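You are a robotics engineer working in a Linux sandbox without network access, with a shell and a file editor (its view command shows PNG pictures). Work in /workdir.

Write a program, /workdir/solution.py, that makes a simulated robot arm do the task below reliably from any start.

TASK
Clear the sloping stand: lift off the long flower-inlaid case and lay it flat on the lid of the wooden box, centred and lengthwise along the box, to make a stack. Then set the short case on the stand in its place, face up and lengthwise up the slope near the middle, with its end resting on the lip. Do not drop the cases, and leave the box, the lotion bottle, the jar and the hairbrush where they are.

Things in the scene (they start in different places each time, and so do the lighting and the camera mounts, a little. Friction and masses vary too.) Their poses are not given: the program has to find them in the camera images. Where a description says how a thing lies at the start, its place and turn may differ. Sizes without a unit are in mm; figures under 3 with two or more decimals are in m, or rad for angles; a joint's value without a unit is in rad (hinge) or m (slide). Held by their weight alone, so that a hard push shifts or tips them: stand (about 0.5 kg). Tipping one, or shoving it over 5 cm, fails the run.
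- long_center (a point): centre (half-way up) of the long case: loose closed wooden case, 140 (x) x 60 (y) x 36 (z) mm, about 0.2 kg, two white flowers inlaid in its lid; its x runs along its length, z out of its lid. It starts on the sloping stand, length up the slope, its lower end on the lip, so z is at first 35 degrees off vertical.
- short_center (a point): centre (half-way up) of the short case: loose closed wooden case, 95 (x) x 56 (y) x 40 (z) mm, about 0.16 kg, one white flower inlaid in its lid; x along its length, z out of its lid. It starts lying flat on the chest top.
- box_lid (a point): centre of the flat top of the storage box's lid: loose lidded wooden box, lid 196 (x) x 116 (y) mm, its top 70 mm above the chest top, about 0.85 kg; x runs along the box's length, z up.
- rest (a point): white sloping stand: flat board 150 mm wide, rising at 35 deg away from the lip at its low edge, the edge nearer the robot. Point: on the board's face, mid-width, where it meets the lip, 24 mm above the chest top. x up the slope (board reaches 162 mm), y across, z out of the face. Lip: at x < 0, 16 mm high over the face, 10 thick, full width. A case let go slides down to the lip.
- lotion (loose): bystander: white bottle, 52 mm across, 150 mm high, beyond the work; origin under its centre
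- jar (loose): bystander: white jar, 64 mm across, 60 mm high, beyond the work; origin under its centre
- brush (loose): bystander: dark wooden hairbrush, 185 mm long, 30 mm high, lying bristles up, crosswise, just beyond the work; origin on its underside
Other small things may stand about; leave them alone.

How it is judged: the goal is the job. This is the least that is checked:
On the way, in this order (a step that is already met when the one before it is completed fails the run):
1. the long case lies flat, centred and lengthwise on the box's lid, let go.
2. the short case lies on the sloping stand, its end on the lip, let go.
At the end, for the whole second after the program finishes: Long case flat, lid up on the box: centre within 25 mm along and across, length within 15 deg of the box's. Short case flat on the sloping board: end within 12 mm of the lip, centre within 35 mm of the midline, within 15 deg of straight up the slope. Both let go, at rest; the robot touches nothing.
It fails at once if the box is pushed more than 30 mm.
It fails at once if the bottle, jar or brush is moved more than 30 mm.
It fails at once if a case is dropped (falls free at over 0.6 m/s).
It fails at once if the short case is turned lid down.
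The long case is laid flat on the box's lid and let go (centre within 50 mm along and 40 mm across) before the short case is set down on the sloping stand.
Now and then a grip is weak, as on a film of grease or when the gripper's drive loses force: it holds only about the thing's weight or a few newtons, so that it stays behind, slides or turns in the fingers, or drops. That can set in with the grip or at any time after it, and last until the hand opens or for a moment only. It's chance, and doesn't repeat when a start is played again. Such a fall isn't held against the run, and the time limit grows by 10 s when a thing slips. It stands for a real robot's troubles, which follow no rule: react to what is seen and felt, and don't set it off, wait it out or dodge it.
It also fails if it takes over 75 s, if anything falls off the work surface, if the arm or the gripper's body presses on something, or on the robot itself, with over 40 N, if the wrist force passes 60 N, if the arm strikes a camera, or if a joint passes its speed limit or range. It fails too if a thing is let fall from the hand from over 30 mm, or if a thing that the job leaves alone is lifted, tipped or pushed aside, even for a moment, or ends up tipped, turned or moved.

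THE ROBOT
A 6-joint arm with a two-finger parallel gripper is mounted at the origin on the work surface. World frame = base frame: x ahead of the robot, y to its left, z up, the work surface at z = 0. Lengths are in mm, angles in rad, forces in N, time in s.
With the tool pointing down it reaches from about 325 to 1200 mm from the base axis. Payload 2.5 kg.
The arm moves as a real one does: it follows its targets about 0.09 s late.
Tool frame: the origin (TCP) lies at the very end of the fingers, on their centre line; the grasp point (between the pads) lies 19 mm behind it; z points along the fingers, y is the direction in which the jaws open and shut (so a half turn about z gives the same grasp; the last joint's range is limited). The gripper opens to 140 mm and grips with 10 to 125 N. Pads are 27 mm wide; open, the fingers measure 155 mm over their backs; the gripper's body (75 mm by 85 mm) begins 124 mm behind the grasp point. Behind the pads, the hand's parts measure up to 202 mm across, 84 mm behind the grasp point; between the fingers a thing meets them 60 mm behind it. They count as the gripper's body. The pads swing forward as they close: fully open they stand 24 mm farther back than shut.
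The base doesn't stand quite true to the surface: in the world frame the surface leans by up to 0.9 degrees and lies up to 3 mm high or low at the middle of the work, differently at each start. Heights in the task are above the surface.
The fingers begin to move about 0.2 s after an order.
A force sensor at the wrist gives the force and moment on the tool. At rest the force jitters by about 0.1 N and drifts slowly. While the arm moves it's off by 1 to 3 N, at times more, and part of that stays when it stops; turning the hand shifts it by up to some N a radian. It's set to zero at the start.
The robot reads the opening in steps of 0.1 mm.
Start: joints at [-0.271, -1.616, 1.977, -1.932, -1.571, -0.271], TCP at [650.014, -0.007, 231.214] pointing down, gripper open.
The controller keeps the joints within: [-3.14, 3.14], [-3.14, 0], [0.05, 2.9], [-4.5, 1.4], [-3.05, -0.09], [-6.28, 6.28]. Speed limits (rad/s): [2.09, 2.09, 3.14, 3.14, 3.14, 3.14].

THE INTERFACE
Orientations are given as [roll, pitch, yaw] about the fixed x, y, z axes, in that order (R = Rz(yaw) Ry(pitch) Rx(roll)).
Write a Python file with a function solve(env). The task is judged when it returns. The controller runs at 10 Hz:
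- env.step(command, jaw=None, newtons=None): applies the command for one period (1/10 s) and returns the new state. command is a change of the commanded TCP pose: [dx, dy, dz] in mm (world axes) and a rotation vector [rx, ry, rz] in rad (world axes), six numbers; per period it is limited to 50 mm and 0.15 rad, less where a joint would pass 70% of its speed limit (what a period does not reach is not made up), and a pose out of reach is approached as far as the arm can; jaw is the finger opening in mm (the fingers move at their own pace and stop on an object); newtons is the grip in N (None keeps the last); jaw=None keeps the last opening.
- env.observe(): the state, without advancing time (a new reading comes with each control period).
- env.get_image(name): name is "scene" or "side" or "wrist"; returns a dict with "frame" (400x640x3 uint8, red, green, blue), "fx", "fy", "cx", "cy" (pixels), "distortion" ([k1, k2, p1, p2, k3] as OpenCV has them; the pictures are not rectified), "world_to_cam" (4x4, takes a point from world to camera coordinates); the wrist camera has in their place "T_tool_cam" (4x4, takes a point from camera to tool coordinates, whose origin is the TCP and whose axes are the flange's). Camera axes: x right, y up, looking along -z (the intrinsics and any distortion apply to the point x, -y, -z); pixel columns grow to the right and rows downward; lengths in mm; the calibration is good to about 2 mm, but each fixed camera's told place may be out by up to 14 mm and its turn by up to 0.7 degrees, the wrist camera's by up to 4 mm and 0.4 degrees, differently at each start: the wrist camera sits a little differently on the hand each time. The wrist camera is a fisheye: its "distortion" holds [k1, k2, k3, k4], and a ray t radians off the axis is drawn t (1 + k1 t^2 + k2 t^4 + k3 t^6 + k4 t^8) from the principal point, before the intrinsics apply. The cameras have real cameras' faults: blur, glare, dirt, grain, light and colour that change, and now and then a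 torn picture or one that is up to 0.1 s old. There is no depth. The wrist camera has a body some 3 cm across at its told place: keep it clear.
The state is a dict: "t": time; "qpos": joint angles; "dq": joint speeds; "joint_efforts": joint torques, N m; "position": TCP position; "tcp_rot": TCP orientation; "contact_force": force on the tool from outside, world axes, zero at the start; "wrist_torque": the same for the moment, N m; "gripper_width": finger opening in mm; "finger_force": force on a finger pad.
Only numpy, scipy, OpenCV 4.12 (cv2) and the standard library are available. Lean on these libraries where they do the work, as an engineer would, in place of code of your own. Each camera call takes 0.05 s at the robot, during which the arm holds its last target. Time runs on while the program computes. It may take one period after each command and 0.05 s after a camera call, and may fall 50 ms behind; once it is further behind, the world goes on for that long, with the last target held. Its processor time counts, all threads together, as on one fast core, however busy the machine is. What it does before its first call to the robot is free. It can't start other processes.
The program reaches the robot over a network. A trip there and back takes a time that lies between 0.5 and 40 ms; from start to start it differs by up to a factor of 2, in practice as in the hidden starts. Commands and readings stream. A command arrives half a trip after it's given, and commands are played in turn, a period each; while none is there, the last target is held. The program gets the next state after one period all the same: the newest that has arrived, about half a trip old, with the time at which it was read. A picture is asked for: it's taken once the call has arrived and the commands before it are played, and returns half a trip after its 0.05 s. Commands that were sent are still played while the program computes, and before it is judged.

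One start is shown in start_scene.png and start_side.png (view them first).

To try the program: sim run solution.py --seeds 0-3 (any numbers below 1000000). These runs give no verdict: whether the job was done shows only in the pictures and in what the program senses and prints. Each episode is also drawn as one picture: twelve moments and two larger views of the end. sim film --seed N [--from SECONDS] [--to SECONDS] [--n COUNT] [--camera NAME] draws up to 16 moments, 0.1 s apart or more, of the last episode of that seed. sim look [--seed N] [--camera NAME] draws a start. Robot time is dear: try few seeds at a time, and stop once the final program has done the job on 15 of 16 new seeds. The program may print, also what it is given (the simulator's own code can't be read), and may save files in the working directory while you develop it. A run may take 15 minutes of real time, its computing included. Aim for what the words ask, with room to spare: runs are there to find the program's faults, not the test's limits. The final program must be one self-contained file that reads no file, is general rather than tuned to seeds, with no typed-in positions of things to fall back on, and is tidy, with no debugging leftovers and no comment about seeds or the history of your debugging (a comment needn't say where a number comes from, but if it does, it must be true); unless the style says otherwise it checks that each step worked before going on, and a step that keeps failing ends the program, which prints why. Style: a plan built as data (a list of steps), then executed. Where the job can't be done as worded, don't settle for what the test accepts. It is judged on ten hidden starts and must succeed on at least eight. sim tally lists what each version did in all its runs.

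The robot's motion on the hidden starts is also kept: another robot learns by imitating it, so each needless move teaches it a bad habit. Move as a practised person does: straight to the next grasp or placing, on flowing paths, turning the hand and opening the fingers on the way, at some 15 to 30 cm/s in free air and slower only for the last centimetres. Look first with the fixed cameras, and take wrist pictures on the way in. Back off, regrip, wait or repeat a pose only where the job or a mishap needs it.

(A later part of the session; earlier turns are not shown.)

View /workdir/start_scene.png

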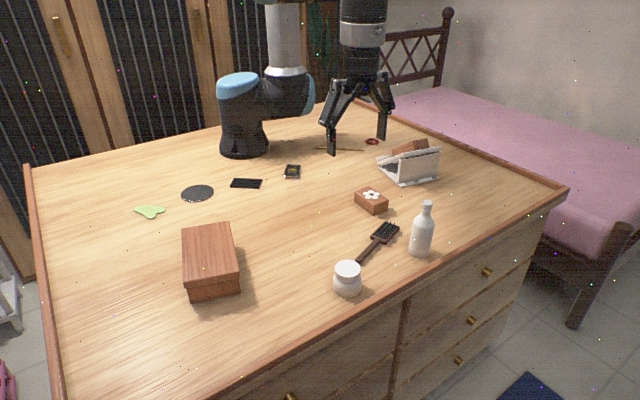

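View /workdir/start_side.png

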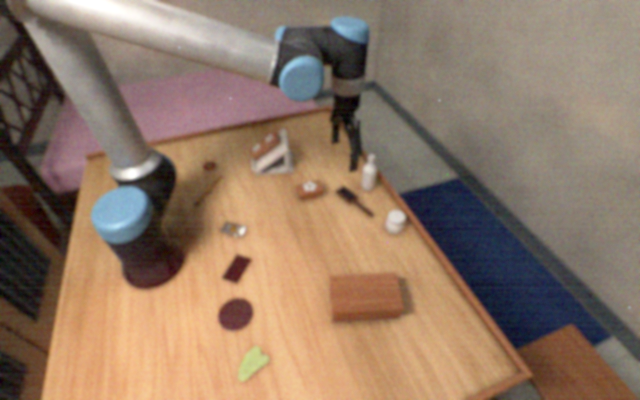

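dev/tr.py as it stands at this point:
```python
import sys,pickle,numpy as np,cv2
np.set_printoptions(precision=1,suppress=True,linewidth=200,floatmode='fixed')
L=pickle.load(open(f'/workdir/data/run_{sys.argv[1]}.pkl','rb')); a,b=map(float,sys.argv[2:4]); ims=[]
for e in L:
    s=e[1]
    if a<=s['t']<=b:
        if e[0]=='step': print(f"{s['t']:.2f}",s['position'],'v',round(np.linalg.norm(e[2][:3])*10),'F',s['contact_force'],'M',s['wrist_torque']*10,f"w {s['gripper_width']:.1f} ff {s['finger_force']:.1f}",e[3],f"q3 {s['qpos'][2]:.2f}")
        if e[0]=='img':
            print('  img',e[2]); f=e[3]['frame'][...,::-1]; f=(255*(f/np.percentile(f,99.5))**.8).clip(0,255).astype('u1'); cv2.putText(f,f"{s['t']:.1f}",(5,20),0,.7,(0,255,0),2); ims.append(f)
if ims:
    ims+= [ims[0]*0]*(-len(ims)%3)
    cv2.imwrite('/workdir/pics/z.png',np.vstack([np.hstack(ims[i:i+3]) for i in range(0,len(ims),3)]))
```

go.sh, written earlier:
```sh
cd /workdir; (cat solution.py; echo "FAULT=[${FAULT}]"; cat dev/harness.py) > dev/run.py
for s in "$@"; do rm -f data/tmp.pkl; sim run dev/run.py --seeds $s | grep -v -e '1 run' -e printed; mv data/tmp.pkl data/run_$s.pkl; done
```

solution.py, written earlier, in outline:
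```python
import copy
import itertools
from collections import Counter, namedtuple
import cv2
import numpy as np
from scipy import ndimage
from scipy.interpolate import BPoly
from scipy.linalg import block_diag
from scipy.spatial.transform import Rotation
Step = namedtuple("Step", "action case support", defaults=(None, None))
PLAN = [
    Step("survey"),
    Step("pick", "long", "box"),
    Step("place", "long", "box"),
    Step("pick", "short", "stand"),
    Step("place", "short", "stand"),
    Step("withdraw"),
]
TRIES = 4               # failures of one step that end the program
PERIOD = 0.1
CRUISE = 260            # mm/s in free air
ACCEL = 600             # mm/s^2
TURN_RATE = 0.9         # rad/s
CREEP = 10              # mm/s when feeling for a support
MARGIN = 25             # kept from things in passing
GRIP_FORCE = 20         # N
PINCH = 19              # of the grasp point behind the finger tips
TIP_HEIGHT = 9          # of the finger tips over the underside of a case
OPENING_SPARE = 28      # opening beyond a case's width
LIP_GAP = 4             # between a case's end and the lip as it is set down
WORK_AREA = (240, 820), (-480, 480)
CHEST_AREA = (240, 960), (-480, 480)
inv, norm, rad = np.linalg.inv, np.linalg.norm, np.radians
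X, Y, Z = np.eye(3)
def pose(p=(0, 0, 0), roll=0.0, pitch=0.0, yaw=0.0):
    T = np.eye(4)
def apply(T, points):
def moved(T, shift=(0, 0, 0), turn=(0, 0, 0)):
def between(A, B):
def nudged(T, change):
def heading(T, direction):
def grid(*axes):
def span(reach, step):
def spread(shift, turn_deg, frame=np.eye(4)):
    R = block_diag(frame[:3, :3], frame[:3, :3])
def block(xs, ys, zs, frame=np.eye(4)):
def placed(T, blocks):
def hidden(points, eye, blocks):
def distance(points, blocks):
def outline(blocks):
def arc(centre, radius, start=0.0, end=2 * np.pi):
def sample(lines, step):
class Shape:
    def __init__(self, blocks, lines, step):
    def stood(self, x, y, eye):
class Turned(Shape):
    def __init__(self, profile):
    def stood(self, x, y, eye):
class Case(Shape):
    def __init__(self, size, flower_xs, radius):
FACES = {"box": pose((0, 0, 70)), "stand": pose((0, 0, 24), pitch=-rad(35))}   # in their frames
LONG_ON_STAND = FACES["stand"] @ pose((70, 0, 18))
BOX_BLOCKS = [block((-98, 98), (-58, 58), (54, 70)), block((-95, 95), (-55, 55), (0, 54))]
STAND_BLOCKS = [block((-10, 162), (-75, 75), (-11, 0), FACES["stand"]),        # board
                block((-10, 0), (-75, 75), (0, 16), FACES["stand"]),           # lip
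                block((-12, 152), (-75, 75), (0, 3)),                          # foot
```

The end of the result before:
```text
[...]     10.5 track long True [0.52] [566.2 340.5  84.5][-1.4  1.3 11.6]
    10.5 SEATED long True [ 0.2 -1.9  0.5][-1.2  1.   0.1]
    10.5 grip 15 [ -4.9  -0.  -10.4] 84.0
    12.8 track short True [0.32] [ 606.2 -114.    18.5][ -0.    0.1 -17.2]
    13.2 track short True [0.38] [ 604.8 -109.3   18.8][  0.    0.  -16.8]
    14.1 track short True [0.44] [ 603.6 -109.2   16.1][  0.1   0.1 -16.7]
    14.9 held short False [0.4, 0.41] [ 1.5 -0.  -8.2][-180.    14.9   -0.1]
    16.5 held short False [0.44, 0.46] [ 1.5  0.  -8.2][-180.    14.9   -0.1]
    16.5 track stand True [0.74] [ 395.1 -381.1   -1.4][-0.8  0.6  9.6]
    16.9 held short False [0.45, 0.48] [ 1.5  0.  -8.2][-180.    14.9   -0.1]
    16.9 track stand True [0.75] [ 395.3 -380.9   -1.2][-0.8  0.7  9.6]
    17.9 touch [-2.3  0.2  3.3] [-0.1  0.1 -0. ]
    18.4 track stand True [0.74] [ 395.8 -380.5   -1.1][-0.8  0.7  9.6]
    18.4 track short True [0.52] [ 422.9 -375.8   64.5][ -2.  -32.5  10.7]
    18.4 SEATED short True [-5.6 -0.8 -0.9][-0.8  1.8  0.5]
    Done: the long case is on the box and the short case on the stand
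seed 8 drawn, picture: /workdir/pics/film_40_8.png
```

```bash
cd /workdir; cat > dev/t8.py <<'E'
import sys,pickle,time,glob; sys.path.insert(0,'.')
from solution import *
for s in range(0,24):
    d=pickle.load(open(f'data/start_{s}.pkl','rb')); V=[View(d[n][0]) for n in('scene','side')]; tk=[]; line=f'{s:2d}'
    for name,shape,st,area in SURVEY:
        T,sc=spot(V,shape,st,area,tk)
        if name=='short':
            r=sweep(V,shape,st,area,tk+[(T,np.array([45,45,200.]))])[0]
            line+=f' {T[0,3]:.0f} {T[1,3]:4.0f} {sc:.2f} / {r[0]:.2f} {r[1]} {r[2]}'
        tk+=placed(T,SHAPES[name].blocks)
    print(line)
E
export OMP_NUM_THREADS=1 OPENBLAS_NUM_THREADS=1; python3 dev/t8.py; FAULT="(1,18,4,4),(3,13,4,4)" bash dev/go.sh 2 | grep -v spot
```

```text
 0 568   75 0.37 / 0.31 256.0 -128.0
 1 542  106 0.37 / 0.31 256.0 -128.0
 2 505   22 0.37 / 0.31 256.0 -120.0
 3 624  -72 0.38 / 0.29 264.0 -136.0
 4 438   68 0.39 / 0.33 256.0 -136.0
 5 480   99 0.39 / 0.22 504.0 48.0
 6 475  -21 0.39 / 0.33 248.0 -120.0
 7 571   43 0.33 / 0.29 240.0 -112.0
 8 616 -125 0.37 / 0.27 264.0 -136.0
 9 480   92 0.40 / 0.27 240.0 -112.0
10 627   99 0.35 / 0.31 240.0 -104.0
11 486   78 0.38 / 0.33 248.0 -128.0
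12 437  -93 0.35 / 0.26 256.0 -128.0
13 460   52 0.39 / 0.30 248.0 -120.0
14 624   70 0.35 / 0.26 248.0 -128.0
15 488  -48 0.41 / 0.31 256.0 -128.0
16 590  122 0.37 / 0.22 240.0 -272.0
17 510   30 0.37 / 0.26 256.0 -128.0
18 563   66 0.37 / 0.29 264.0 -120.0
19 520   54 0.41 / 0.32 280.0 -136.0
20 574 -110 0.39 / 0.28 256.0 -128.0
21 632  -76 0.30 / 0.27 264.0 -136.0
22 425  -80 0.40 / 0.29 240.0 -112.0
23 458   56 0.41 / 0.28 240.0 -120.0
seed 2: ran (32.21 s, 5.57 s of it while the program computed)
  peaks (forces smoothed over 0.04 s; joint_speed as a share of its limit): {'wrist_N': 13.31, 'joint_speed': 0.34}
    0.1 grip 15 [-4.9 -0.  -8.4] 88.0
    2.3 track long True [0.49] [ 521.3 -207.9   77.2][ -0.1 -34.8 -15.1]
    2.8 track long True [0.62] [ 519.4 -211.5   75.9][ -0.3 -34.8 -14.7]
    3.6 track long True [0.59] [ 518.2 -213.1   73.5][ -0.7 -34.6 -14.2]
    3.6 track stand True [0.73] [ 471.7 -203.5   -4.8][ -0.6   0.5 -14.4]
    4.5 held long False [0.57, 0.57] [ 0.8 -0.  -7.2][179.8  14.7  -0.4]
    5.4 INJECT
    place: the long case slipped out of the fingers; recovering
    8.4 HUNT long [593.6 101.    9.9][  2.1   2.1 -27.5] [0.04, 0.58, 0.48, 0.03, 0.09, 0.05, 0.04, 0.0, 0.03, 0.09, 0.58, 0.48, 0.06, 0.01, -0.02, 0.58, 0.48, 0.02, 0.09]
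    8.4 track stand True [0.5] [ 473.4 -207.5   -5.3][ -0.5   0.5 -13.5]
    8.4 track box True [0.72] [628.4 291.5  -0.5][ -0.4   0.1 -11.1]
    8.4 track short True [0.39] [502.8  11.2  17.3][0.  0.1 7.9]
    8.4 SEATED long False [   2.7 -193.7  -72.9][  0.4   0.  -16.3]
    8.4 grip 15 [-4.9 -0.  -8.4] 88.0
    10.3 track long True [0.53] [594.2 104.   16.4][ -0.    1.8 -26.3]
    10.7 track long True [0.51] [593.2 102.2  15.6][ -0.2   1.4 -27.1]
    11.6 track long True [0.52] [593.2 101.   16.6][ -0.5   1.4 -27.4]
    12.5 held long False [0.52, 0.52] [  2.7  -0.  -10.3][179.8  15.    0.3]
    13.5 held long False [0.5, 0.49] [  2.7  -0.  -10.3][179.8  15.    0.3]
    13.5 track box True [0.59] [630.6 290.9   0.3][ -0.4   0.1 -11. ]
    13.9 held long False [0.5, 0.5] [  2.7  -0.  -10.3][179.8  15.    0.3]
    13.9 track box True [0.57] [629.8 290.6   0.6][ -0.3   0.2 -11. ]
    14.9 touch [ 0.4 -0.1  4.7] [0.1 0.  0.3]
    15.4 track box True [0.51] [628.6 290.6   0.5][ -0.3   0.3 -10.9]
    15.4 track long True [0.54] [630.  290.6  88.1][ -0.3   1.6 -10.8]
    15.4 SEATED long True [ 0.9 -0.1 -0.4][-0.   1.3  0.1]
    15.4 grip 15 [ -4.9  -0.  -10.4] 84.0
    17.2 track short True [0.44] [502.3  11.9  17.8][0.  0.1 8.1]
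    17.6 track short True [0.55] [501.7  12.3  17.8][0.  0.2 7.9]
    18.4 track short True [0.5] [500.4  11.8  15.8][-0.1  0.2  8. ]
    19.3 held short False [0.44, 0.44] [ 1.1  0.  -8.8][179.8  15.   -0.2]
    19.7 INJECT
    place: the short case slipped out of the fingers; recovering
    23.0 HUNT short False [0.02, 0.03, -0.02, 0.12, 0.03, 0.2, 0.03, 0.17, 0.1, 0.16, 0.05, -0.0, -0.0, 0.06, 0.05, 0.01]
    find: the short case is not to be seen lying lid up; recovering
    26.1 HUNT short False [0.11, 0.06, -0.01, 0.06, -0.03, 0.03, -0.01, 0.04, 0.05, -0.02, 0.02, 0.04, 0.14, 0.01, -0.01, 0.01]
    find: the short case is not to be seen lying lid up; recovering
    27.9 HUNT short False [0.01, 0.06, -0.0, -0.02, 0.03, 0.02, 0.06, 0.03, 0.04, 0.07, 0.04, 0.04, 0.04, 0.05, 0.02, 0.1]
    find: the short case is not to be seen lying lid up; recovering
    29.7 HUNT short False [0.0, 0.06, -0.0, -0.01, 0.04, 0.01, 0.06, 0.03, 0.07, 0.04, 0.04, 0.05, 0.05, 0.04, 0.05, -0.01]
    Stopped after 4 failures of 'find': the short case is not to be seen lying lid up
seed 2 drawn, picture: /workdir/pics/film_41_2.png
```

View /workdir/pics/film_41_2.png

```bash
cd /workdir; python3 dev/tr.py 2 18.5 27 | head -50
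```

View /workdir/pics/z.png

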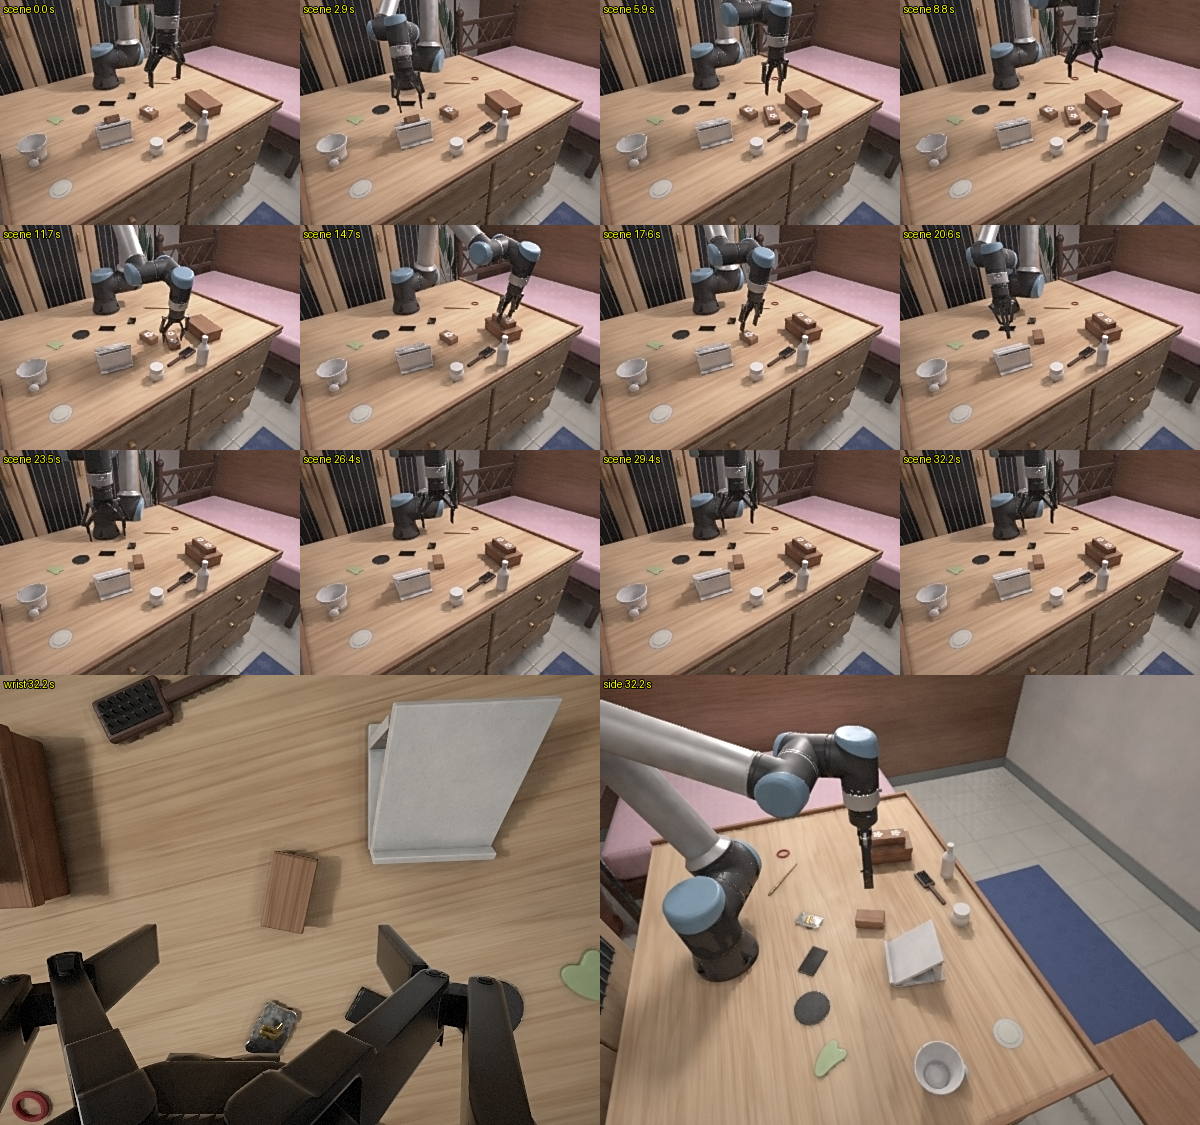

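```text
18.63 [496.8  11.7   7.4] v 0 F [ 0.3  0.3 -0.7] M [ 0.9 -6.2 -0.1] w 74.1 ff 0.0 None q3 2.29
18.73 [497.0  11.6   7.6] v 0 F [0.7 0.3 0.9] M [ 1.2 -4.9  0.2] w 55.4 ff 20.1 None q3 2.29
18.83 [497.0  11.6   7.6] v 0 F [ 0.5 -0.2  2.3] M [ 0.8 -4.2  0.3] w 55.4 ff 20.3 None q3 2.29
18.93 [496.8  11.6   7.9] v 50 F [ 0.2  0.3 -3.3] M [ 1.3 -8.1 -0.0] w 55.3 ff 20.2 None q3 2.29
19.03 [496.5  11.7  11.7] v 81 F [-0.1  0.4 -3.5] M [ 1.2 -8.2 -0.1] w 55.3 ff 20.2 None q3 2.28
19.13 [496.5  11.6  19.4] v 130 F [ 0.7 -0.2 -3.6] M [ 1.4 -8.3 -0.1] w 55.3 ff 20.2 None q3 2.28
19.23 [496.6  10.9  31.4] v 174 F [ 0.6  0.7 -3.2] M [ 3.2 -8.6 -0.5] w 55.3 ff 20.2 None q3 2.27
19.33 [497.0   5.2  46.8] v 216 F [ 0.6  2.0 -2.5] M [ 4.5 -8.3 -0.9] w 55.3 ff 20.2 None q3 2.26
  img wrist
19.52 [498.0 -11.9  65.7] v 251 F [ 1.7  3.3 -4.7] M [ 7.2 -8.7 -1.1] w 55.3 ff 20.2 None q3 2.27
19.62 [498.6 -28.8  75.0] v 249 F [ 0.6 -0.1 -2.6] M [ 2.3 -6.1 -0.3] w 55.3 ff 20.2 None q3 2.29
19.72 [499.7 -50.9  85.2] v 229 F [-0.0 -1.6 -1.3] M [ 0.4 -3.2  0.1] w 55.3 ff 20.2 None q3 2.32
19.82 [500.5 -72.7  93.6] v 221 F [ 0.5 -0.7 -1.1] M [ 0.6 -0.8  0.1] w 55.3 ff 20.2 None q3 2.35
19.92 [501.2 -93.9 100.7] v 226 F [-1.6  0.4 -2.1] M [1.1 1.3 0.0] w 55.3 ff 20.2 None q3 2.39
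20.02 [ 502.2 -115.6  107.3] v 245 F [-1.0 -0.9  1.4] M [1.4 2.9 0.1] w 59.3 ff 0.0 None q3 2.42
20.12 [ 503.2 -138.9  113.3] v 252 F [-0.1  0.4  0.8] M [1.5 4.8 0.1] w 59.3 ff 0.0 None q3 2.46
20.22 [ 504.1 -163.0  117.9] v 220 F [-0.7  0.1 -0.0] M [ 1.0  6.7 -0.1] w 59.3 ff 0.0 None q3 2.49
20.32 [ 504.8 -185.2  119.5] v 163 F [-0.9 -1.5  1.7] M [ 0.5  7.5 -0.6] w 59.3 ff 0.0 None q3 2.50
20.42 [ 505.4 -202.2  116.8] v 113 F [-1.4 -1.8  1.5] M [-0.2  7.6 -0.7] w 45.3 ff 0.0 None q3 2.51
20.52 [ 505.7 -211.8  110.1] v 57 F [-1.3 -1.1 -0.9] M [ 0.8  8.2 -0.4] w 20.3 ff 0.0 None q3 2.52
20.62 [ 505.7 -216.4  105.1] v 17 F [-0.5 -0.3 -0.2] M [ 1.2  8.2 -0.1] w 0.4 ff 0.0 None q3 2.52
20.72 [ 505.8 -218.2  103.3] v 0 F [-0.4 -0.3  0.2] M [ 1.6  8.0 -0.1] w 0.0 ff 0.0 None q3 2.53
20.82 [ 505.9 -218.5  102.9] v 0 F [-0.7 -0.2  0.5] M [1.9 7.7 0.0] w 0.0 ff 0.0 84.0 q3 2.53
20.92 [ 506.0 -218.6  103.0] v 0 F [-0.5 -0.4  0.5] M [ 1.8  7.7 -0.1] w 0.0 ff 0.0 None q3 2.53
21.02 [ 506.0 -218.6  103.0] v 0 F [-0.5 -0.3  0.6] M [1.9 7.6 0.0] w 14.0 ff 0.0 None q3 2.53
21.12 [ 506.0 -218.6  103.0] v 0 F [-0.7 -0.4  0.7] M [1.9 7.8 0.1] w 39.1 ff 0.0 None q3 2.53
21.22 [ 506.0 -218.6  103.0] v 0 F [-0.7  0.1  0.7] M [1.9 7.9 0.1] w 64.0 ff 0.0 None q3 2.53
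21.32 [ 506.0 -218.6  103.0] v 0 F [-0.6 -0.5  0.7] M [1.8 7.8 0.1] w 83.7 ff 0.0 None q3 2.53
21.42 [ 506.0 -218.6  103.0] v 0 F [-0.4 -0.2  0.5] M [1.8 7.6 0.1] w 84.0 ff 0.0 None q3 2.53
21.52 [ 505.9 -218.5  103.2] v 40 F [-0.5 -0.4 -0.4] M [2.1 8.1 0.1] w 84.0 ff 0.0 None q3 2.53
21.62 [ 505.8 -218.4  106.7] v 110 F [-1.0 -0.1 -1.2] M [2.2 8.5 0.1] w 84.0 ff 0.0 None q3 2.52
21.72 [ 505.8 -218.4  116.2] v 150 F [-1.6 -1.1  0.6] M [2.1 8.1 0.2] w 84.0 ff 0.0 None q3 2.51
21.82 [ 506.0 -218.4  130.2] v 150 F [ 0.1 -1.3  0.0] M [1.9 7.7 0.1] w 84.0 ff 0.0 None q3 2.49
21.92 [ 506.1 -218.5  145.0] v 110 F [ 0.1 -1.0  1.9] M [1.8 7.2 0.0] w 84.0 ff 0.0 None q3 2.48
22.02 [ 506.2 -218.6  156.6] v 40 F [ 0.1 -1.3  2.1] M [1.8 7.0 0.1] w 84.0 ff 0.0 None q3 2.46
22.12 [ 506.2 -218.4  162.2] v 19 F [-0.9 -0.5  1.3] M [ 1.9  8.1 -0.0] w 84.0 ff 0.0 140 q3 2.45
22.22 [ 505.8 -217.6  164.5] v 54 F [-1.0 -0.3 -0.3] M [2.1 9.0 0.1] w 84.0 ff 0.0 140 q3 2.44
22.32 [ 505.5 -215.9  168.8] v 81 F [-1.3 -0.3 -0.1] M [ 1.9  8.0 -0.0] w 98.1 ff 0.0 140 q3 2.42
22.42 [ 505.2 -213.5  175.9] v 96 F [-1.2 -0.8  0.8] M [1.5 6.3 0.0] w 123.0 ff 0.0 140 q3 2.37
22.52 [ 504.9 -210.6  184.7] v 96 F [-0.3 -0.3 -0.1] M [ 1.1  4.2 -0.0] w 139.9 ff 0.0 140 q3 2.32
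22.62 [ 504.6 -207.6  193.7] v 81 F [ 0.3 -1.1  1.5] M [ 0.5  2.3 -0.0] w 140.1 ff 0.0 140 q3 2.27
22.72 [ 504.4 -204.9  201.6] v 54 F [ 0.3 -0.2  0.8] M [0.2 0.4 0.1] w 140.1 ff 0.0 140 q3 2.22
22.82 [ 504.2 -203.0  207.2] v 19 F [ 1.1 -0.6  1.2] M [ 0.0 -0.7 -0.0] w 140.1 ff 0.0 140 q3 2.19
22.92 [ 504.0 -202.1  209.7] v 0 F [ 0.4 -0.5  0.6] M [ 0.0 -0.6  0.1] w 140.1 ff 0.0 None q3 2.17
23.02 [ 503.9 -201.8  210.0] v 0 F [-0.1 -0.3  0.3] M [ 0.1 -0.2  0.0] w 140.1 ff 0.0 None q3 2.17
  img wrist
  img scene
  img side
24.15 [ 503.7 -201.7  210.0] v 0 F [-0.3 -0.5  0.1] M [0.0 0.0 0.0] w 140.1 ff 0.0 140.05200000000002 q3 2.17
24.25 [ 503.7 -201.7  210.0] v 0 F [-0.2 -0.5  0.1] M [ 0.1 -0.0 -0.1] w 140.1 ff 0.0 None q3 2.17
```

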